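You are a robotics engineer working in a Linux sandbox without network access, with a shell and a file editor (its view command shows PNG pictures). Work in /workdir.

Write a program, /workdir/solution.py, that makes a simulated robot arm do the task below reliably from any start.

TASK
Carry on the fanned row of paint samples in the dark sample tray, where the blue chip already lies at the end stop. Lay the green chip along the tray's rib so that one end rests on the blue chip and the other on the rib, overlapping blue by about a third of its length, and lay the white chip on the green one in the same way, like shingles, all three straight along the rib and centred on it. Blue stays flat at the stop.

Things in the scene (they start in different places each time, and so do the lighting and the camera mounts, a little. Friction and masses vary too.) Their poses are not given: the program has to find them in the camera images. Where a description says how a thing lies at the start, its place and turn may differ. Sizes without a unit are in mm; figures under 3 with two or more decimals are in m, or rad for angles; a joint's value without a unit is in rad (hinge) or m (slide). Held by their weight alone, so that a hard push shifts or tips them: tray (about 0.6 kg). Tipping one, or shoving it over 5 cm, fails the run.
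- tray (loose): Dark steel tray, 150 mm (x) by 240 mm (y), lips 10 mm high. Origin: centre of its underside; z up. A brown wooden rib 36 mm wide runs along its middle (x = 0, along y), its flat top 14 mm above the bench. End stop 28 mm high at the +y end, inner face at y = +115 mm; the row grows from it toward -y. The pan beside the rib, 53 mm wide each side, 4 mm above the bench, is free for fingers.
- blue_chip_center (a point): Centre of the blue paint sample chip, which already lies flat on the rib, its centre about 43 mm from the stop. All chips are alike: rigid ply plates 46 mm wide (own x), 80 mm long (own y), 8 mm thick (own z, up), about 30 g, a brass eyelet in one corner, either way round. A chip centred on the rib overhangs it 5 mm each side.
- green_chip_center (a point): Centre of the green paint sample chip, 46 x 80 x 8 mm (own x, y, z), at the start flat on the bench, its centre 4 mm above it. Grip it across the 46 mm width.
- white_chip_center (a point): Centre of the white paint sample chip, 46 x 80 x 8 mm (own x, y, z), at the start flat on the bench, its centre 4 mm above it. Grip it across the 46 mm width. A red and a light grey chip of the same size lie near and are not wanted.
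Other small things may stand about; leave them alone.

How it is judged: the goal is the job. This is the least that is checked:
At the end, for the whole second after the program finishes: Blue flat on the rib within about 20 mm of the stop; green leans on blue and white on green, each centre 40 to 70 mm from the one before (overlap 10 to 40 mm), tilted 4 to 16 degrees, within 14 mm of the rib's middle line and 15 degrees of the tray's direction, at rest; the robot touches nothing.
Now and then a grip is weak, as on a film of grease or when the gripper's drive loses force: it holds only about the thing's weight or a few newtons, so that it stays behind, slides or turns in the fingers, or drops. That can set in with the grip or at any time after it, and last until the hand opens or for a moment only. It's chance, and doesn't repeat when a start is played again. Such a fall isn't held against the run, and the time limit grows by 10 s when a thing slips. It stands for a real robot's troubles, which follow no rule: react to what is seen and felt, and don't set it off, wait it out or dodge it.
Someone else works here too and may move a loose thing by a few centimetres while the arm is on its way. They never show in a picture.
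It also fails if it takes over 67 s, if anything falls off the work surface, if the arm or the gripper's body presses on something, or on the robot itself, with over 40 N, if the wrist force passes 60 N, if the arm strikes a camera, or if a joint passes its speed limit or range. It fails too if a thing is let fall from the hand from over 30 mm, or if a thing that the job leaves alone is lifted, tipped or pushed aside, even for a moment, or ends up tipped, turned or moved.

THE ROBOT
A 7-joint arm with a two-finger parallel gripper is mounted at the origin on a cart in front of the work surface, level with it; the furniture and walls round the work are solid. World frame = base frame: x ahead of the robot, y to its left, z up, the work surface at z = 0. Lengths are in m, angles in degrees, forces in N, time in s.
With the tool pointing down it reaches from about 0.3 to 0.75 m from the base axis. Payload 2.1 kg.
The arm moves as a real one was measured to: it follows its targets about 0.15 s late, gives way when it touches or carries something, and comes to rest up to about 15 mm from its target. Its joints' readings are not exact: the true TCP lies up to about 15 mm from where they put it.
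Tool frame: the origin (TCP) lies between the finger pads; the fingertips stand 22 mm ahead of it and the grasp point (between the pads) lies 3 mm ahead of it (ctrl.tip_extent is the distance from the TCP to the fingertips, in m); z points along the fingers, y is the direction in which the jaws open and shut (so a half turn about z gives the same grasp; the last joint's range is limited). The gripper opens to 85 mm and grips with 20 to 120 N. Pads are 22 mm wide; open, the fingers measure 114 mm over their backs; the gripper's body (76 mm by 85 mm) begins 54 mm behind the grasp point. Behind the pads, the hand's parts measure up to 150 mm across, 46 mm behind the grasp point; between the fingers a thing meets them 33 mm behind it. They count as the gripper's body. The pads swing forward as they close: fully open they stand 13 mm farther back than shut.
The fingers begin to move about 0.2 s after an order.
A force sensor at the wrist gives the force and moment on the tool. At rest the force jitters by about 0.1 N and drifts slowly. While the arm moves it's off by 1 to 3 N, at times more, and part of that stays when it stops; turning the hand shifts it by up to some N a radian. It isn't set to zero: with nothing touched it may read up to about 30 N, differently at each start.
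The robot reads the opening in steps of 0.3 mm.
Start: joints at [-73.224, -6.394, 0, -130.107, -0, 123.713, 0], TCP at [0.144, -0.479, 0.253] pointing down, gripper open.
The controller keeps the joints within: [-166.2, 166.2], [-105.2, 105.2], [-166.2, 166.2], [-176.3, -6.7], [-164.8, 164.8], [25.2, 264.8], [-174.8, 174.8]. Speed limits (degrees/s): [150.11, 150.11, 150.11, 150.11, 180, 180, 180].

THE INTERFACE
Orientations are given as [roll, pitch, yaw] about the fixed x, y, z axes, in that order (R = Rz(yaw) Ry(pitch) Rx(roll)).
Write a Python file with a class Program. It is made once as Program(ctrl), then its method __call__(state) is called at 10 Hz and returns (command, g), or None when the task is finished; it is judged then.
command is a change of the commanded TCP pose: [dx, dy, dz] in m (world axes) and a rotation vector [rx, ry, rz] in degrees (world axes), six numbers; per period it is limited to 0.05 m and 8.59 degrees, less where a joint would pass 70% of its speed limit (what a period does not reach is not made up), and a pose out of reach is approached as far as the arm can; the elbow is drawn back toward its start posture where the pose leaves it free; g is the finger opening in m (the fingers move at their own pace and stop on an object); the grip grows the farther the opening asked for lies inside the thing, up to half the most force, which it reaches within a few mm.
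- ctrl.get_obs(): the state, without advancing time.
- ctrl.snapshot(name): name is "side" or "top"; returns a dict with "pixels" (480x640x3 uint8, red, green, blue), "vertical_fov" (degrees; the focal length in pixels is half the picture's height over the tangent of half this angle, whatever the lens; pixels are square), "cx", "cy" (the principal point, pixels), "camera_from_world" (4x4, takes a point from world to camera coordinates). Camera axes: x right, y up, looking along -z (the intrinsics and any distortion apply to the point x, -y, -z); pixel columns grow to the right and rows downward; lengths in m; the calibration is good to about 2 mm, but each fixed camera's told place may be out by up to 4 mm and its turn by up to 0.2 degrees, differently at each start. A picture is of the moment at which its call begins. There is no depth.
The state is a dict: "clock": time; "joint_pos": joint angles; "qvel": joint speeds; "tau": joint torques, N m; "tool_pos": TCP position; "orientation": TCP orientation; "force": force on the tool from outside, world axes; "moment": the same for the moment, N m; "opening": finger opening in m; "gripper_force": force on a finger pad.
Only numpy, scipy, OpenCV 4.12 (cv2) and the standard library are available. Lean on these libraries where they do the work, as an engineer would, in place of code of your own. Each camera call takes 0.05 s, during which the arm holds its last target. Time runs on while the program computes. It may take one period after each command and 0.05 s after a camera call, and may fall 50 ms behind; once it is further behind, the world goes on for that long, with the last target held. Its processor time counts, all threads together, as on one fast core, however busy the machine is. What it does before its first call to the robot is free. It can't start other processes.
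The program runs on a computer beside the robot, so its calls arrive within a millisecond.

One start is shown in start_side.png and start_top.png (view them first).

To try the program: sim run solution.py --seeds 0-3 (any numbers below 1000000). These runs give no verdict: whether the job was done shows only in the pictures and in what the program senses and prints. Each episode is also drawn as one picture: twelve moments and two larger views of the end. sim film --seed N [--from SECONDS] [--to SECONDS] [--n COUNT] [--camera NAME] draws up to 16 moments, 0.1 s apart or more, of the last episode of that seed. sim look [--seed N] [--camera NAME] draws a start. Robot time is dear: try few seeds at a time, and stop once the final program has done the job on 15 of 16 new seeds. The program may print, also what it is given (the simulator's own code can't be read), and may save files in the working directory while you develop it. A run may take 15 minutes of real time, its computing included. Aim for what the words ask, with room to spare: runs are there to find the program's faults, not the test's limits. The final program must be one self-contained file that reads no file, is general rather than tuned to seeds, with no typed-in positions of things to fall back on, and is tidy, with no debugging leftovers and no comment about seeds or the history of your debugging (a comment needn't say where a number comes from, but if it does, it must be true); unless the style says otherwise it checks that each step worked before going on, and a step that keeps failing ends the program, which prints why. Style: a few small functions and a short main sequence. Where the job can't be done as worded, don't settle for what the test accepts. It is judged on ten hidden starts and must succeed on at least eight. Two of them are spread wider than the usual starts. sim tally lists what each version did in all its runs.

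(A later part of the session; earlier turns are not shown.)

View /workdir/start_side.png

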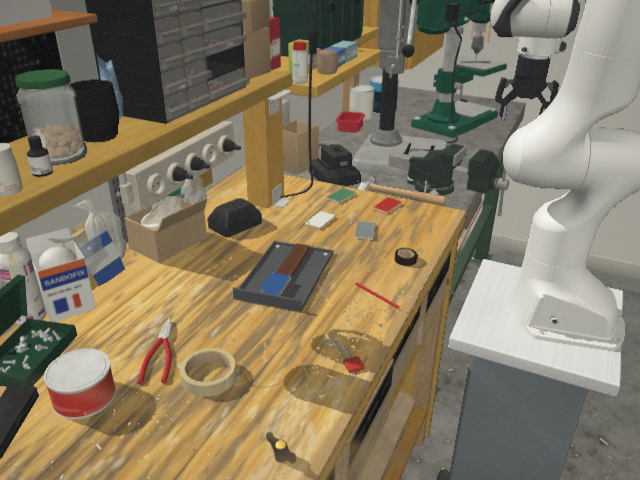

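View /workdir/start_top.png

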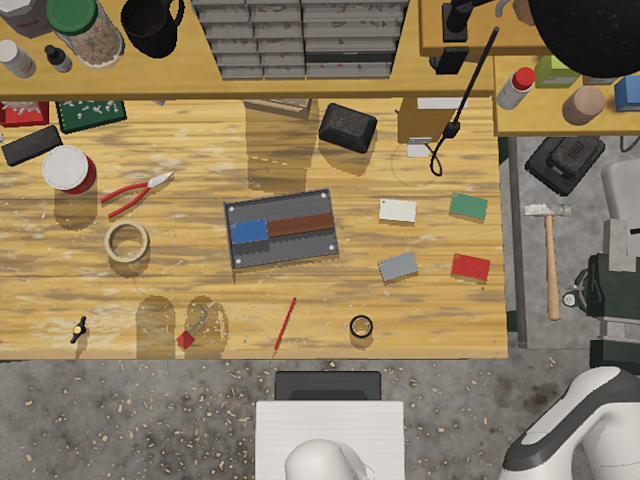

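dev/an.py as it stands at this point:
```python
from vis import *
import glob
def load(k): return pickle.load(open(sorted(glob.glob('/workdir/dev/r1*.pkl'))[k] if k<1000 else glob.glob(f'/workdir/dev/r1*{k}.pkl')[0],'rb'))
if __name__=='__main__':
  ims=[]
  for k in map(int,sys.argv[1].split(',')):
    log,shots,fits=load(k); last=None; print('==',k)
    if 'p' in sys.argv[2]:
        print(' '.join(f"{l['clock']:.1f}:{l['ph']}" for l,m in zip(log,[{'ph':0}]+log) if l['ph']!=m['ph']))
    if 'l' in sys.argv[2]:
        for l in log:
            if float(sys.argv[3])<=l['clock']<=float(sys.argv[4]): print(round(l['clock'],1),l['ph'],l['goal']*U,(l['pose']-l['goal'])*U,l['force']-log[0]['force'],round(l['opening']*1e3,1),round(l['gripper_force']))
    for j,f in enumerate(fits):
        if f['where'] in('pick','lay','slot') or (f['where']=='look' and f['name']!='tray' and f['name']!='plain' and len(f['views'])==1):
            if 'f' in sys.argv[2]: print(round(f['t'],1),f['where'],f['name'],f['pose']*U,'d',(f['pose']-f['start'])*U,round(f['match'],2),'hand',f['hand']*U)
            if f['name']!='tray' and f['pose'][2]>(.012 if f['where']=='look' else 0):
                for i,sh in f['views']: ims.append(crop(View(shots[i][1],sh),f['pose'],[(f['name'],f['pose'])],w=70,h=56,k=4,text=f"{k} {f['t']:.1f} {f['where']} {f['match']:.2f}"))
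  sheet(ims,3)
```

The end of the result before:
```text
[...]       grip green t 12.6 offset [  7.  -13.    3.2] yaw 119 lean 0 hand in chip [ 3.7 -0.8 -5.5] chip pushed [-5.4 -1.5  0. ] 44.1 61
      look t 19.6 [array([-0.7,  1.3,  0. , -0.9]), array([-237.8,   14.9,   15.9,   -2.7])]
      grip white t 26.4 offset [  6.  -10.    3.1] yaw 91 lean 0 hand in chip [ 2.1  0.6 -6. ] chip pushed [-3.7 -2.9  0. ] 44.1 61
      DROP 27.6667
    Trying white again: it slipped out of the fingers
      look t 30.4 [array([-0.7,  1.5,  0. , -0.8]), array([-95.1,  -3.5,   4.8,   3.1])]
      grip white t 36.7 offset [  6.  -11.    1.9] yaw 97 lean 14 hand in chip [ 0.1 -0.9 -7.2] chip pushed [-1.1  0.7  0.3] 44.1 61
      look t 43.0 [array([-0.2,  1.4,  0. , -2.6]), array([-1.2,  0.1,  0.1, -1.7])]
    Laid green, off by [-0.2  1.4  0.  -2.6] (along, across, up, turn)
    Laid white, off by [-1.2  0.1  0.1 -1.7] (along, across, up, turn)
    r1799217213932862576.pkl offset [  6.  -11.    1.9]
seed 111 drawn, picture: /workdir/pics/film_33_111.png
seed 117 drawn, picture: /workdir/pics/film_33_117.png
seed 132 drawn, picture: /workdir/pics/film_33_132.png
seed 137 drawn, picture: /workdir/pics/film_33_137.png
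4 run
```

```bash
cd /workdir/dev; python3 an.py 40597505501 f | tail -22;  python3 an.py 40597505501 l 36 43.6 | cut -c1-140;  python3 an.py 43424416580 l 17.5 24| cut -c1-140; python3 an.py 43424416580 pf
```

View /workdir/dev/m.png

View /workdir/pics/film_33_132.png

```text
22.9 pick white [ 543.4 -273.1    8.     0.     0.    19.6] d [ 1.9 -1.4  0.   0.   0.   0.8] 0.49 hand [ 547.  -280.1   14.4   -0.4    0.1 -161.7]
22.9 pick fingers [ 544.  -270.1   10.4   -0.4    0.1 -161.7] d [1. 1. 0. 0. 0. 0.] 0 hand [ 547.  -280.1   14.4   -0.4    0.1 -161.7]
30.3 look white [509.8  58.4  21.3   0.    2.3  71.9] d [-0.2 -0.3  0.   0.   0.   0.5] 0.78 hand [297.7  -0.4 177.8   0.8   0.9 -91.5]
30.3 look green [489.9 169.8  29.4   0.   -8.6  84.4] d [-0.6 -0.2  0.   0.   0.   0.1] 0.93 hand [297.7  -0.4 177.8   0.8   0.9 -91.5]
34.1 pick white [514.4  58.1  21.3   0.    2.3  72.2] d [ 4.6 -0.3  0.   0.   0.   0.3] 0.28 hand [ 515.8   47.6   26.8    0.4   -2.6 -108.2]
34.1 pick fingers [ 508.8   56.6   23.7    0.4   -2.6 -108.2] d [-4. -1.  0.  0.  0.  0.] 0 hand [ 515.8   47.6   26.8    0.4   -2.6 -108.2]
38.1 lay white [497.9 117.3  46.8   0.   -8.6  84.9] d [7.  1.2 0.  0.  0.  0. ] 0.37 hand [498.  108.1  43.2  -1.8   8.  -95.1]
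38.1 slot tray [492.6 149.7   0.    0.    0.   85.1] d [ 1.  -0.1  0.   0.   0.  -0.4] 0.72 hand [498.  108.1  43.2  -1.8   8.  -95.1]
40.4 lay white [491.9 111.5  28.    0.   -8.6  84.9] d [ 1.1 -4.7  0.   0.   0.   0. ] 0.38 hand [490.8 107.   27.9   0.3   8.8 -95.1]
40.4 slot tray [492.6 149.3   0.    0.    0.   85. ] d [ 1.  -0.5  0.   0.   0.  -0.5] 0.76 hand [490.8 107.   27.9   0.3   8.8 -95.1]
43.2 lay white [489.2 115.4  28.    0.   -8.6  85. ] d [ 0.5 -0.3  0.   0.   0.   0. ] 0.37 hand [487.6 111.2  28.3   0.3   8.6 -95. ]
43.2 slot tray [492.5 149.4   0.    0.    0.   85. ] d [ 0.9 -0.4  0.   0.   0.  -0.6] 0.77 hand [487.6 111.2  28.3   0.3   8.6 -95. ]
45.7 look white [481.3 119.5  29.1   0.   -8.1  84.7] d [-0.5 -0.4  0.   0.   0.   0.3] 0.81 hand [298.7   6.5 177.8   0.8   0.5 -92.5]
45.7 look green [493.8 170.2  28.    0.   -8.6  85.5] d [0.6 0.9 0.  0.  0.  0.6] 0.63 hand [298.7   6.5 177.8   0.8   0.5 -92.5]
49.5 pick white [481.8 120.4  29.1   0.   -8.1  82.7] d [ 0.6  0.9  0.   0.   0.  -2. ] 0.31 hand [488.5 110.7  32.8   0.2   8.2 -95.1]
49.5 pick fingers [481.5 118.7  31.5   0.2   8.2 -95.1] d [ 0. -1.  0.  0.  0.  0.] 0 hand [488.5 110.7  32.8   0.2   8.2 -95.1]
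52.8 lay white [498.8 115.8  46.9   0.   -8.6  84.4] d [ 3.7 -0.7  0.   0.   0.   0. ] 0.49 hand [502.2 109.6  41.5   1.8   8.6 -95.6]
52.8 slot tray [492.9 149.7   0.    0.    0.   85.2] d [ 1.3 -0.2  0.   0.   0.  -0.4] 0.72 hand [502.2 109.6  41.5   1.8   8.6 -95.6]
55.1 lay white [490.4 116.   28.    0.   -8.6  84.9] d [ 0.9 -0.6  0.   0.   0.   0. ] 0.45 hand [493.  110.3  23.5   0.2   8.7 -95.1]
55.1 slot tray [492.8 149.5   0.    0.    0.   85.2] d [ 1.1 -0.4  0.   0.   0.  -0.4] 0.77 hand [493.  110.3  23.5   0.2   8.7 -95.1]
57.6 look white [486.6 117.8  29.1   0.   -7.7  83.7] d [-0.6 -0.3  0.   0.   0.   0.2] 0.84 hand [299.4   6.8 177.8   1.    1.2 -90.7]
57.6 look green [494.2 170.7  28.    0.   -8.6  85.6] d [1.1 0.9 0.  0.  0.  0.1] 0.6 hand [299.4   6.8 177.8   1.    1.2 -90.7]
== 40597505501
36.1 pick/wait [ 519.    49.    17.6    0.    -2.3 -108.1] [-3.1 -0.4  0.1 -0.5 -0.2  0.1] [-1.1 -0.5  0.3] 69.8 0
36.2 pick/wait [ 519.    49.    17.6    0.    -2.3 -108.1] [-2.2 -0.4  0.6 -0.4 -0.2  0. ] [-1.1 -0.4  0.5] 69.8 0
36.3 pick/wait [ 519.    49.    17.6    0.    -2.3 -108.1] [-1.7 -0.3  0.8 -0.3 -0.2 -0. ] [-0.8 -0.5  0.3] 69.8 0
36.4 pick/wait [ 519.    49.    17.6    0.    -2.3 -108.1] [-1.7 -0.3  0.7 -0.3 -0.2 -0. ] [-1.  -0.6  0.4] 57.0 0
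36.5 pick/wait [ 519.    49.    17.6    0.    -2.3 -108.1] [-1.3 -0.3  1.  -0.3 -0.2 -0. ] [-0.6 -0.2  0.7] 43.7 61
36.6 pick/move [ 519.    49.    20.5    0.    -2.3 -108.1] [-0.5 -0.2 -1.7 -0.3 -0.2 -0. ] [-1.2 -0.4  0.3] 43.4 61
36.7 pick/move [ 519.    49.    28.1    0.    -2.3 -108.1] [-0.5 -0.2 -9.5 -0.3 -0.2 -0. ] [-1.3 -0.7  1.6] 43.4 61
36.8 pick/move [ 519.    49.    37.6    0.    -2.3 -108.1] [ -0.3  -0.1 -18.8  -0.2  -0.2  -0. ] [-1.4 -1.   0.2] 43.4 61
36.9 pick/move [ 519.    49.    45.2    0.    -2.3 -108.1] [  1.6   0.2 -25.2  -0.1  -0.   -0. ] [-1.1 -0.8 -1.2] 43.4 61
37.0 pick/move [ 519.    49.    48.1    0.    -2.3 -108.1] [  5.6   0.7 -23.6   0.4   0.2  -0. ] [-1.5 -0.9 -1.6] 43.4 61
37.1 lay/travel/move [ 517.9   51.9   48.1    0.    -1.8 -107.5] [  9.1  -2.2 -15.7   0.6  -0.2  -0.7] [-0.9  0.1 -0.6] 43.4 61
37.2 lay/travel/move [ 514.6   60.1   48.1    0.    -0.3 -105.7] [ 13.  -10.4  -7.6   0.7  -1.8  -2.5] [-1.3 -0.5 -0.3] 43.4 61
37.3 lay/travel/move [ 509.9   71.9   48.1    0.     1.9 -103. ] [ 17.7 -21.   -3.1   0.7  -3.8  -4.8] [-0.9 -0.8 -0. ] 43.4 61
37.4 lay/travel/move [ 504.7   84.9   48.1    0.     4.4 -100.1] [ 20.1 -30.   -3.6   0.2  -5.7  -6.8] [-0.5 -1.8  0.6] 43.4 61
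37.5 lay/travel/move [500.1  96.7  48.1   0.    6.6 -97.4] [ 18.  -31.9  -6.1  -0.9  -6.7  -7.5] [-1.  -1.2 -0.5] 43.4 61
37.6 lay/travel/move [496.8 104.9  48.1   0.    8.1 -95.6] [ 14.4 -25.2  -7.4  -1.7  -6.2  -6.7] [-1.4 -0.3  0.9] 43.4 61
37.7 lay/travel/move [495.7 107.8  48.1   0.    8.6 -95. ] [  9.8 -14.   -7.1  -2.   -4.3  -4.7] [-0.5  0.2 -1.6] 43.4 61
37.8 lay/wait [495.7 107.8  48.1   0.    8.6 -95. ] [ 5.2 -4.5 -6.3 -2.  -2.3 -2.5] [-0.9 -0.9 -0.6] 43.4 61
37.9 lay/wait [495.7 107.8  48.1   0.    8.6 -95. ] [ 2.7 -0.2 -5.5 -1.9 -1.1 -1. ] [-0.9 -0.4 -0.9] 43.4 61
38.0 lay/wait [495.7 107.8  48.1   0.    8.6 -95. ] [ 2.2  0.4 -5.  -1.9 -0.7 -0.4] [-0.3 -0.3 -0.3] 43.4 61
38.1 lay/move [493.9 107.5  48.1   0.    8.6 -95. ] [ 4.1  0.6 -4.9 -1.8 -0.6 -0.1] [-0.6 -0.7 -0.6] 43.4 61
38.3 lay/move [490.4 106.9  48.1   0.    8.6 -95. ] [ 7.6  1.3 -4.9 -1.8 -0.5 -0. ] [-0.7 -0.5 -0.5] 43.4 61
38.4 lay/move [488.6 106.6  48.1   0.    8.6 -95. ] [ 8.8  1.7 -5.1 -1.8 -0.5 -0. ] [-0.4 -0.3 -0.3] 43.4 61
38.5 lay/descend [488.6 106.6  46.1   0.    8.6 -95. ] [ 6.8  1.4 -3.8 -1.9 -0.5 -0. ] [-0.6 -0.6 -0.5] 43.4 61
38.6 lay/descend [488.6 106.6  44.1   0.    8.6 -95. ] [ 4.1  0.9 -2.3 -2.  -0.4 -0. ] [-0.5 -0.5 -0.5] 43.4 61
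38.7 lay/descend [488.6 106.6  42.1   0.    8.6 -95. ] [ 2.7  0.3 -0.2 -1.7 -0.3 -0.1] [-1.  -0.1 -0.4] 43.4 61
38.8 lay/descend [488.6 106.6  40.1   0.    8.6 -95. ] [ 1.6 -0.3  1.8 -1.2 -0.2 -0.1] [-0.6 -0.8 -0.8] 43.4 61
38.9 lay/descend [488.6 106.6  38.1   0.    8.6 -95. ] [ 0.3 -0.6  3.5 -0.7 -0.  -0.1] [-0.4 -0.9 -0.6] 43.4 61
39.0 lay/descend [488.6 106.6  36.1   0.    8.6 -95. ] [-0.7 -0.7  4.8 -0.2  0.1 -0. ] [-0.4 -0.4 -0.4] 43.4 61
39.1 lay/descend [488.6 106.6  34.1   0.    8.6 -95. ] [-1.4 -0.7  5.9  0.1  0.1 -0. ] [-0.4 -0.8 -0.6] 43.4 61
39.2 lay/descend [488.6 106.6  32.1   0.    8.6 -95. ] [-1.9 -0.7  7.   0.3  0.1 -0. ] [-0.2 -0.7 -0.5] 43.4 61
39.3 lay/descend [488.6 106.6  30.1   0.    8.6 -95. ] [-2.4 -0.5  8.5  0.4  0.1  0. ] [-0.4 -0.6 -0.6] 43.4 61
39.4 lay/descend [488.6 106.6  30.1   0.    8.6 -95. ] [-2.9 -0.2  8.1  0.4  0.1  0.1] [-0.7 -0.6 -0.4] 43.4 61
39.5 lay/descend [488.6 106.6  30.1   0.    8.6 -95. ] [-3.2  0.2  6.9  0.4  0.1  0.1] [-0.8 -0.4 -0.1] 43.4 61
39.6 lay/descend [488.6 106.6  30.1   0.    8.6 -95. ] [-3.6  0.3  4.6  0.3  0.1  0.1] [-0.3 -0.1 -0.8] 43.4 61
39.7 lay/descend [488.6 106.6  30.1   0.    8.6 -95. ] [-4.1  0.2  2.2  0.3  0.1  0. ] [-0.7 -0.5 -0.3] 43.4 61
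39.8 lay/descend [488.6 106.6  30.1   0.    8.6 -95. ] [-4.1  0.1  0.4  0.2  0.  -0. ] [-0.7 -0.7 -0.7] 43.4 61
39.9 lay/descend [488.6 106.6  30.1   0.    8.6 -95. ] [-3.   0.3 -0.4  0.2  0.1 -0. ] [-0.8 -0.4 -0.4] 43.4 61
40.0 lay/descend [488.6 106.6  28.1   0.    8.6 -95. ] [-1.   0.3  1.4  0.3  0.1 -0.1] [-0.7 -0.3 -0.8] 43.4 61
40.1 lay/descend [488.6 106.6  26.1   0.    8.6 -95. ] [ 0.8  0.3  3.4  0.4  0.1 -0.1] [-0.3 -0.5 -0.6] 43.4 61
40.2 lay/descend [488.6 106.6  24.1   0.    8.6 -95. ] [ 1.6  0.3  4.9  0.4  0.1 -0.1] [-0.9 -0.5 -0.1] 43.4 61
40.3 lay/descend/wait [488.6 106.6  28.    0.    8.6 -95. ] [ 1.9  0.4  0.   0.3  0.1 -0.1] [-1.7 -0.8  3.6] 43.4 62
40.4 lay/move [488.6 106.6  30.6   0.    8.6 -95. ] [ 2.2  0.4 -2.7  0.3  0.1 -0.1] [-1.6 -0.9  4. ] 43.4 62
40.5 lay/move [488.6 106.6  37.    0.    8.6 -95. ] [ 2.7  0.5 -8.8  0.4  0.1 -0.1] [-1.  -0.5  1.1] 43.4 61
40.6 lay/move [488.6 106.6  43.3   0.    8.6 -95. ] [  3.1   0.5 -14.9   0.4   0.1  -0.1] [-1.1 -0.4 -0.4] 43.4 61
40.7 lay/move [488.6 106.6  46.    0.    8.6 -95. ] [  4.7   0.8 -16.6   0.6   0.1  -0.1] [-0.7 -0.3 -0.7] 43.4 61
40.8 lay/move [488.  109.   46.    0.    8.6 -95. ] [  8.6  -1.3 -13.6   1.    0.2   0. ] [-1.  -0.3 -0.2] 43.4 61
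40.9 lay/move [487.5 111.3  46.    0.    8.6 -95. ] [11.8 -3.4 -9.3  1.5  0.2  0.1] [-0.6 -0.7 -0.2] 43.4 61
41.0 lay/descend [487.5 111.3  44.    0.    8.6 -95. ] [12.5 -2.4 -4.1  1.6  0.3  0.3] [-0.5 -0.6 -0.3] 43.4 61
41.1 lay/descend [487.5 111.3  42.    0.    8.6 -95. ] [12.1  0.1 -1.3  1.6  0.3  0.6] [-0.2 -0.4 -0.1] 43.4 61
41.2 lay/descend [487.5 111.3  40.    0.    8.6 -95. ] [10.2  2.   0.1  1.4  0.3  0.8] [-0.5 -0.2 -0.2] 43.4 61
41.3 lay/descend [487.5 111.3  38.    0.    8.6 -95. ] [7.7 2.  1.1 0.9 0.2 0.8] [-0.8 -0.1 -0.4] 43.4 61
41.4 lay/descend [487.5 111.3  36.    0.    8.6 -95. ] [4.9 0.8 1.8 0.4 0.1 0.7] [-0.5 -0.9 -0.7] 43.4 61
41.5 lay/descend [487.5 111.3  34.    0.    8.6 -95. ] [ 2.4 -0.3  2.6  0.1  0.   0.6] [-0.4 -0.5 -0.3] 43.4 61
41.6 lay/descend [487.5 111.3  32.    0.    8.6 -95. ] [ 0.3 -0.9  3.7 -0.1 -0.   0.5] [-0.6 -0.4 -0.5] 43.4 61
41.7 lay/descend [487.5 111.3  30.    0.    8.6 -95. ] [-1.4 -1.1  4.8 -0.3 -0.1  0.5] [-0.9 -0.1 -0.3] 43.4 61
41.8 lay/descend [487.5 111.3  30.    0.    8.6 -95. ] [-2.8 -1.1  4.  -0.4 -0.2  0.6] [-0.1 -0.2  0.1] 43.4 61
41.9 lay/descend [487.5 111.3  30.    0.    8.6 -95. ] [-3.9 -1.1  3.4 -0.5 -0.2  0.5] [-0.5 -0.5 -0.7] 43.4 61
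42.0 lay/descend [487.5 111.3  30.    0.    8.6 -95. ] [-4.4 -0.9  3.1 -0.6 -0.2  0.5] [-0.8 -0.7 -0.5] 43.4 61
42.1 lay/descend [487.5 111.3  30.    0.    8.6 -95. ] [-4.4 -0.7  3.1 -0.6 -0.1  0.3] [-0.5 -0.4 -0.3] 43.4 61
42.2 lay/descend [487.5 111.3  30.    0.    8.6 -95. ] [-4.4 -0.5  3.1 -0.6 -0.1  0.2] [-0.7 -0.5 -0.7] 43.4 61
42.3 lay/descend [487.5 111.3  30.    0.    8.6 -95. ] [-4.4 -0.4  3.1 -0.6 -0.   0.1] [-0.4 -0.6 -0.7] 43.4 61
42.4 lay/descend [487.5 111.3  30.    0.    8.6 -95. ] [-4.4 -0.3  3.1 -0.6  0.   0.1] [-0.5 -0.5 -0.6] 43.4 61
42.5 lay/descend [487.5 111.3  30.    0.    8.6 -95. ] [-4.6 -0.3  2.9 -0.7  0.   0. ] [-0.5 -0.6 -0.5] 43.4 61
42.6 lay/descend [487.5 111.3  30.    0.    8.6 -95. ] [-4.6 -0.3  2.3 -0.7  0.  -0. ] [-0.6 -0.6 -0.4] 43.4 61
42.7 lay/descend [487.5 111.3  30.    0.    8.6 -95. ] [-3.9 -0.4  1.5 -0.5 -0.  -0. ] [-0.7 -0.3 -0.1] 43.4 61
42.8 lay/descend [487.5 111.3  28.    0.    8.6 -95. ] [-3.  -0.4  2.6 -0.3 -0.  -0. ] [-1.  -0.4 -0.3] 43.4 61
42.9 lay/descend [487.5 111.3  26.    0.    8.6 -95. ] [-2.2 -0.4  3.7 -0.1 -0.  -0. ] [-0.4 -0.4 -0.5] 43.4 61
43.0 lay/descend [487.5 111.3  24.    0.    8.6 -95. ] [-1.6 -0.4  4.7  0.  -0.1 -0. ] [-1.1 -0.6  1.3] 43.4 61
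43.1 lay/descend/wait [487.5 111.3  28.5   0.    8.6 -95. ] [-0.6 -0.2  0.   0.2 -0.  -0. ] [-1.5 -0.4  2.5] 43.4 62
43.2 park/wait [487.5 111.3  28.5   0.    8.6 -95. ] [ 0.2 -0.1 -0.2  0.3 -0.  -0.1] [-1.9 -0.4  4. ] 43.4 62
43.4 park/wait [487.5 111.3  28.5   0.    8.6 -95. ] [ 1.   0.1  0.2  0.4  0.  -0.1] [-1.  -0.5  0.2] 43.4 61
43.5 park/wait [487.5 111.3  28.5   0.    8.6 -95. ] [ 1.   0.1  0.2  0.4  0.  -0.1] [-1.1 -0.6  0.3] 43.4 61
43.6 park/wait [487.5 111.3  28.5   0.    8.6 -95. ] [ 0.9  0.1 -0.   0.3  0.  -0.1] [-0.8 -0.4  0. ] 56.6 0
== 43424416580
17.5 pick/descend [471.9  76.8  12.3  12.9  -1.  -77.2] [-1.9 -0.6  1.2 -0.5 -0.   0. ] [-0.1 -0.1  0.2] 69.8 0
17.6 pick/descend [471.9  76.8  12.3  12.9  -1.  -77.2] [-1.  -0.4  1.3 -0.4 -0.   0.1] [ 0.2 -0.1  0.3] 69.8 0
17.7 pick/descend [471.9  76.8  12.3  12.9  -1.  -77.2] [-0.8 -0.3  0.9 -0.4 -0.   0.1] [-0.2 -0.1  0.1] 69.8 0
17.8 pick/descend [471.9  76.8  12.3  12.9  -1.  -77.2] [-1.  -0.3  0.  -0.5 -0.   0.1] [ 0.  -0.  -0.3] 69.8 0
17.9 pick/wait [471.9  76.8  12.3  12.9  -1.  -77.2] [-1.1 -0.3 -0.6 -0.6 -0.   0. ] [-0.1  0.   0.1] 69.8 0
18.0 pick/wait [471.9  76.8  12.3  12.9  -1.  -77.2] [-1.  -0.2 -0.7 -0.6 -0.   0. ] [-0.  -0.1  0.1] 69.8 0
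18.1 pick/wait [471.9  76.8  12.3  12.9  -1.  -77.2] [-0.8 -0.2 -0.7 -0.5 -0.   0. ] [-0.  -0.2 -0.1] 69.8 0
18.2 pick/wait [471.9  76.8  12.3  12.9  -1.  -77.2] [-0.7 -0.5 -0.8 -0.5 -0.   0. ] [-1.7 -0.5  1. ] 57.0 1
18.3 pick/wait [471.9  76.8  12.3  12.9  -1.  -77.2] [ 0.6 -0.4  0.4 -0.3 -0.1  0.1] [ 1.1 -0.1 -1.9] 46.8 61
18.4 pick/move [471.9  76.8  15.5  12.9  -1.  -77.2] [ 0.5 -0.4 -3.  -0.3 -0.   0.1] [-1.6 -0.7  4.8] 46.8 61
18.6 pick/move [471.9  76.8  23.9  12.9  -1.  -77.2] [  0.5  -0.4 -11.4  -0.3  -0.    0.1] [-1.9 -0.8  4.9] 46.8 61
18.7 pick/move [471.9  76.8  34.2  12.9  -1.  -77.2] [  0.6  -0.4 -21.6  -0.3  -0.    0.1] [-1.7 -0.7  3.1] 46.8 61
18.8 pick/move [471.9  76.8  42.6  12.9  -1.  -77.2] [  1.1  -0.4 -29.6  -0.2  -0.    0.1] [-0.4 -0.5 -4.3] 46.8 61
18.9 pick/move [471.9  76.8  45.8  12.9  -1.  -77.2] [  3.2  -0.3 -29.8   0.1  -0.1   0.2] [-0.7 -0.1 -5.2] 46.8 61
19.0 lay/travel/move [472.5  80.1  45.8  12.4  -0.7 -77.2] [  6.7  -3.4 -22.2   1.3  -0.5   0.2] [-0.5  0.  -3.5] 46.8 62
19.1 lay/travel/move [474.   89.2  45.8  11.    0.4 -77.2] [  7.5 -12.8 -13.9   2.9  -1.7   0.2] [-0.   0.1 -3.1] 46.8 63
19.2 lay/travel/move [476.3 102.9  45.8   8.9   2.  -77.2] [  4.9 -25.6  -8.9   4.7  -3.2   0.1] [-0.  -1.3 -3.1] 46.8 63
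19.3 lay/travel/move [479.  119.1  45.8   6.4   3.8 -77.2] [ -0.4 -36.9  -8.    6.3  -4.5  -0.1] [-0.8 -1.9 -3.3] 46.8 62
19.4 lay/travel/move [481.7 135.3  45.8   4.    5.6 -77.2] [ -4.3 -42.   -7.2   7.2  -5.3  -0.1] [-1.  -1.2 -4.4] 46.8 63
19.5 lay/travel/move [484.  149.   45.8   1.9   7.2 -77.2] [ -5.3 -40.4  -4.    7.3  -5.5   0.1] [-0.8 -1.6 -4.5] 46.8 63
19.6 lay/travel/move [485.6 158.2  45.8   0.5   8.3 -77.2] [ -3.8 -33.1  -0.7   6.5  -5.    0.2] [-1.3 -0.1 -4.5] 46.8 62
19.7 lay/travel/move [486.1 161.4  45.8   0.    8.6 -77.2] [ -1.1 -21.6   0.4   4.9  -3.9   0.2] [-0.1 -0.1 -4.4] 46.8 60
19.8 lay/wait [486.1 161.4  45.8   0.    8.6 -77.2] [  1.7 -10.4  -0.9   3.1  -2.7   0.2] [ 0.4  0.5 -3.5] 46.4 61
19.9 lay/wait [486.1 161.4  45.8   0.    8.6 -77.2] [ 3.9 -4.3 -3.6  2.  -1.9  0.2] [ 1.   0.1 -4.1] 46.1 61
20.0 lay/wait [486.1 161.4  45.8   0.    8.6 -77.2] [ 5.  -2.8 -6.3  1.5 -1.6  0.1] [ 0.3 -0.  -4.4] 46.1 61
20.1 lay/move [488.3 164.1  45.8   0.    8.6 -77. ] [ 2.7 -5.5 -7.5  1.3 -1.5 -0.1] [ 0.2 -0.4 -4.1] 45.8 61
20.2 lay/move [494.5 171.6  45.8   0.    8.6 -76.5] [ -3.5 -12.9  -7.5   1.3  -1.4  -0.6] [-0.4 -0.6 -3.8] 45.8 61
20.3 lay/move [503.4 182.5  45.8   0.    8.6 -75.7] [-12.  -23.6  -7.    1.3  -1.4  -1.4] [-0.7 -1.1 -4.1] 45.8 61
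20.4 lay/move [513.3 194.6  45.8   0.    8.6 -74.9] [-19.  -32.7  -5.1   1.3  -1.3  -2. ] [-1.1 -2.2 -4.1] 45.8 61
20.5 lay/move [522.2 205.5  45.8   0.    8.6 -74.1] [-21.4 -35.1  -2.6   1.6  -1.1  -2.1] [-0.1 -1.3 -3.4] 45.8 61
20.6 lay/move [528.4 213.   45.8   0.    8.6 -73.6] [-18.7 -29.2  -0.8   1.8  -0.7  -1.6] [ 0.  -0.2 -3.3] 45.8 60
20.7 lay/move [530.6 215.7  45.8   0.    8.6 -73.4] [-11.6 -17.4  -0.6   1.9  -0.3  -0.7] [-0.7 -0.4 -3.3] 45.8 60
20.8 lay/descend [530.6 215.7  43.8   0.    8.6 -73.4] [-3.8 -6.2 -0.1  1.9 -0.1  0.2] [ 0.4 -0.1 -3.9] 45.4 61
20.9 lay/descend [530.6 215.7  41.8   0.    8.6 -73.4] [ 1.6 -0.  -0.4  1.8  0.   0.7] [ 0.   0.7 -4.1] 45.4 61
21.0 lay/descend [530.6 215.7  39.8   0.    8.6 -73.4] [ 3.4  1.3 -0.7  1.4  0.1  0.8] [-0.2 -0.2 -3.7] 45.4 61
21.1 lay/descend [530.6 215.7  37.8   0.    8.6 -73.4] [ 3.2  1.  -0.1  0.9  0.2  0.7] [ 0.1  0.  -3.7] 45.4 61
21.2 lay/descend [530.6 215.7  35.8   0.    8.6 -73.4] [3.  0.8 1.8 0.6 0.3 0.7] [ 0.   0.6 -3.8] 45.4 61
21.3 lay/descend [530.6 215.7  33.8   0.    8.6 -73.4] [2.6 0.3 4.  0.3 0.3 0.6] [ 0.4  0.5 -3.5] 45.4 61
21.4 lay/descend [530.6 215.7  31.8   0.    8.6 -73.4] [ 1.7 -0.1  5.5  0.1  0.2  0.5] [ 0.3  0.3 -3.6] 45.4 61
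21.5 lay/descend [530.6 215.7  29.8   0.    8.6 -73.4] [ 0.9 -0.2  6.4 -0.1  0.2  0.4] [ 0.3  0.3 -3.5] 45.4 62
21.6 lay/descend [530.6 215.7  27.8   0.    8.6 -73.4] [-0.1 -0.2  6.5 -0.3  0.1  0.2] [ 0.2  0.1 -2.8] 45.4 62
21.7 lay/descend [530.6 215.7  25.8   0.    8.6 -73.4] [-1.3 -0.4  6.3 -0.6  0.   0. ] [ 0.2  0.3 -2.8] 45.4 64
21.8 lay/descend [530.6 215.7  25.8   0.    8.6 -73.4] [-2.3 -0.7  4.3 -0.8  0.  -0. ] [ 0.5  0.2 -1.9] 45.4 66
21.9 lay/descend/wait [530.6 215.7  29.3   0.    8.6 -73.4] [-2.4 -0.8  0.  -0.9 -0.  -0.1] [ 0.5  0.1 -0.9] 45.4 72
22.0 lay/move [530.6 215.7  31.9   0.    8.6 -73.4] [-2.4 -0.9 -2.7 -0.9 -0.  -0. ] [ 0.3  0.  -0.9] 45.4 74
22.2 lay/move [530.6 215.7  38.3   0.    8.6 -73.4] [-2.1 -0.9 -9.  -0.8 -0.1 -0. ] [-0.9 -0.3 -1.2] 45.4 74
22.3 lay/move [530.6 215.7  44.6   0.    8.6 -73.4] [ -1.6  -0.7 -15.   -0.8  -0.1  -0. ] [-0.9 -0.1 -2.4] 45.4 72
22.4 lay/move [530.6 215.7  47.3   0.    8.6 -73.4] [ -0.2  -0.2 -16.5  -0.6  -0.1   0. ] [-0.9 -0.5 -3.5] 45.4 69
22.5 lay/move [531.6 218.4  47.3   0.    8.6 -73.3] [  1.3  -2.  -13.3  -0.2  -0.1   0. ] [-0.6 -0.4 -3.8] 45.4 66
22.6 lay/move [534.5 225.9  47.3   0.    8.6 -73.2] [-0.2 -9.  -8.8  0.  -0.1 -0.1] [-0.5 -0.4 -3.2] 45.4 64
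22.7 lay/move [538.8 237.1  47.3   0.    8.6 -72.9] [ -4.  -19.5  -5.6   0.1  -0.2  -0.3] [-0.7 -1.3 -3.3] 45.4 62
22.8 lay/move [543.9 250.3  47.3   0.    8.6 -72.7] [ -9.  -29.4  -4.1   0.1  -0.2  -0.6] [-0.4 -1.8 -4. ] 45.4 62
22.9 lay/move [548.9 263.5  47.3   0.    8.6 -72.4] [-13.4 -34.5  -1.5   0.2  -0.1  -0.7] [-0.9 -2.6 -3.5] 45.4 62
23.0 lay/move [553.2 274.8  47.3   0.    8.6 -72.2] [-15.3 -33.    1.3   0.3  -0.1  -0.7] [-1.4 -1.  -3.2] 45.4 62
23.1 lay/move [556.1 282.3  47.3   0.    8.6 -72.1] [-14.2 -25.7   2.7   0.4  -0.1  -0.5] [-1.  -1.1 -3.3] 45.4 62
23.2 lay/move [557.1 284.9  47.3   0.    8.6 -72. ] [-11.4 -15.2   2.    0.3  -0.   -0.2] [-0.6  1.1 -4.1] 45.4 62
23.3 lay/descend [557.1 284.9  45.3   0.    8.6 -72. ] [-7.6 -5.5  2.5  0.2  0.   0. ] [-0.6  0.2 -2.9] 45.4 61
23.4 lay/descend [557.1 284.9  43.3   0.    8.6 -72. ] [-4.  -0.2  3.   0.1  0.1  0.1] [-0.5  0.6 -3.3] 45.4 61
23.5 lay/descend [557.1 284.9  41.3   0.    8.6 -72. ] [-1.5  0.7  3.5  0.1  0.1  0. ] [-0.6  0.1 -3.7] 45.4 61
23.6 lay/descend [557.1 284.9  39.3   0.    8.6 -72. ] [ 0.4 -0.2  3.9 -0.   0.  -0.1] [-0.4  0.2 -3.2] 45.4 61
23.7 lay/descend [557.1 284.9  37.3   0.    8.6 -72. ] [ 1.4 -0.9  4.6 -0.1  0.  -0.2] [-0.3 -0.9 -2.2] 45.1 60
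23.8 park/wait [557.1 284.9  41.2   0.    8.6 -72. ] [ 1.1 -1.2  0.  -0.3  0.  -0.3] [-0.  -0.2 -0.1] 34.6 0
23.9 park/wait [557.1 284.9  41.2   0.    8.6 -72. ] [ 2.2 -0.4  0.7 -0.2  0.  -0.2] [-0.1 -0.4 -0.1] 33.9 0
24.0 park/wait [557.1 284.9  41.2   0.    8.6 -72. ] [ 2.7  0.3  1.4 -0.1  0.  -0.2] [-0.2  0.   0. ] 33.9 0
== 43424416580
0.0:pick/travel/move 2.0:pick/wait 2.2:pick/descend 3.7:pick/descend/wait 3.8:pick/move 4.5:pick/descend 6.5:pick/wait 7.0:pick/move 7.6:lay/travel/move 9.4:park/wait 9.8:park/move 10.3:park/travel/move 11.7:park/wait 11.8:pick/travel/move 13.4:pick/wait 13.6:pick/descend 15.4:pick/descend/wait 15.5:pick/move 16.0:pick/descend 17.9:pick/wait 18.4:pick/move 19.0:lay/travel/move 19.8:lay/wait 20.1:lay/move 20.8:lay/descend 21.9:lay/descend/wait 22.0:lay/move 23.3:lay/descend 23.8:park/wait 24.2:park/move 24.7:park/travel/move 26.4:park/wait 26.5:pick/travel/move 28.5:pick/wait 28.7:pick/descend 30.1:pick/descend/wait 30.2:pick/move 31.1:pick/descend 32.1:pick/descend/wait 32.2:park/move 32.7:park/travel/move 35.1:park/wait 35.2:pick/travel/move 37.2:pick/wait 37.4:pick/descend 38.7:pick/descend/wait 38.8:pick/move 39.7:pick/descend 40.6:pick/descend/wait 40.7:park/move 41.2:park/travel/move 43.6:park/wait 43.7:
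3.8 pick green [ 503.2 -313.2    8.     0.     0.   109.6] d [ 0.8 -1.   0.   0.   0.  -0.2] 0.51 hand [ 503.2 -312.3   13.8   -0.    -0.1  -71.2]
3.8 pick fingers [ 506.2 -304.3   10.4   -0.    -0.1  -71.2] d [3. 8. 0. 0. 0. 0.] 0 hand [ 503.2 -312.3   13.8   -0.    -0.1  -71.2]
11.8 look white [ 624.5 -264.7    8.     0.     0.   164.3] d [-0.2  0.1  0.   0.   0.   0.1] 0.72 hand [297.6   2.3 177.8   0.7   0.2 -88.1]
11.8 look green [472.9  84.1  18.2 -12.9   1.  102.8] d [0.3 0.  0.  0.  0.  0.1] 0.92 hand [297.6   2.3 177.8   0.7   0.2 -88.1]
15.5 pick green [474.   85.2  18.2 -12.9   1.  103.6] d [1.2 1.1 0.  0.  0.  0.8] 0.63 hand [471.1  76.3  21.3  13.2  -1.  -77.3]
15.5 pick fingers [474.1  84.3  20.6  13.2  -1.  -77.3] d [0. 0. 0. 0. 0. 0.] 0 hand [471.1  76.3  21.3  13.2  -1.  -77.3]
20.1 lay green [484.1 179.6  44.2   0.   -8.6 102.9] d [-10.1  14.1   0.    0.    0.    0. ] 0.93 hand [491.  158.6  38.3   1.3   7.1 -77.1]
20.1 slot tray [528.9 219.1   0.    0.    0.  107.1] d [35.6 68.7  0.   0.   0.   3.8] 0.76 hand [491.  158.6  38.3   1.3   7.1 -77.1]
22.0 lay green [525.  227.9  28.    0.   -8.6 106.6] d [ 3.6 -8.   0.   0.   0.   0. ] 0.86 hand [528.3 214.8  29.2  -0.9   8.6 -73.4]
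22.0 slot tray [559.4 280.4   0.    0.    0.  108.5] d [ 66.1 130.    0.    0.    0.    5.2] 0.83 hand [528.3 214.8  29.2  -0.9   8.6 -73.4]
26.5 look white [ 624.4 -264.7    8.     0.     0.   164.3] d [-0.1  0.1  0.   0.   0.   0.4] 0.72 hand [294.6   3.  182.8  -1.2  -0.2 -90.2]
26.5 look green [580.4 299.3   8.    0.    0.  113.9] d [ 0.2  0.1  0.   0.   0.  -0.2] 0.93 hand [294.6   3.  182.8  -1.2  -0.2 -90.2]
30.2 pick green [583.  297.9   8.    0.    0.  115. ] d [ 2.7 -1.4  0.   0.   0.   1.1] 0.6 hand [578.  290.   18.3   0.1  -0.4 -65.8]
30.2 pick fingers [557.  284.   10.4   0.1  -0.4 -65.8] d [-24. -14.   0.   0.   0.   0.] 0 hand [578.  290.   18.3   0.1  -0.4 -65.8]
35.2 look white [ 624.5 -264.7    8.     0.     0.   164.3] d [-0.2  0.1  0.   0.   0.   0.1] 0.72 hand [289.8   3.9 179.1  -1.4   0.6 -89.4]
35.2 look green [581.8 299.9   8.    0.    0.  114.3] d [ 0.3  0.3  0.   0.   0.  -0.3] 0.93 hand [289.8   3.9 179.1  -1.4   0.6 -89.4]
38.8 pick green [584.4 298.5   8.    0.    0.  115. ] d [ 2.6 -1.4  0.   0.   0.   0.6] 0.6 hand [578.4 291.3  18.6  -0.2  -0.  -65.4]
38.8 pick fingers [557.4 286.3  10.4  -0.2  -0.  -65.4] d [-24. -13.   0.   0.   0.   0.] 0 hand [578.4 291.3  18.6  -0.2  -0.  -65.4]
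43.7 look white [ 624.4 -264.7    8.     0.     0.   164.3] d [-0.2  0.1  0.   0.   0.   0. ] 0.72 hand [291.2   0.9 180.1  -1.4  -0.5 -89.6]
43.7 look green [583.  300.5   8.    0.    0.  114.9] d [0.2 0.3 0.  0.  0.  0.1] 0.92 hand [291.2   0.9 180.1  -1.4  -0.5 -89.6]
```

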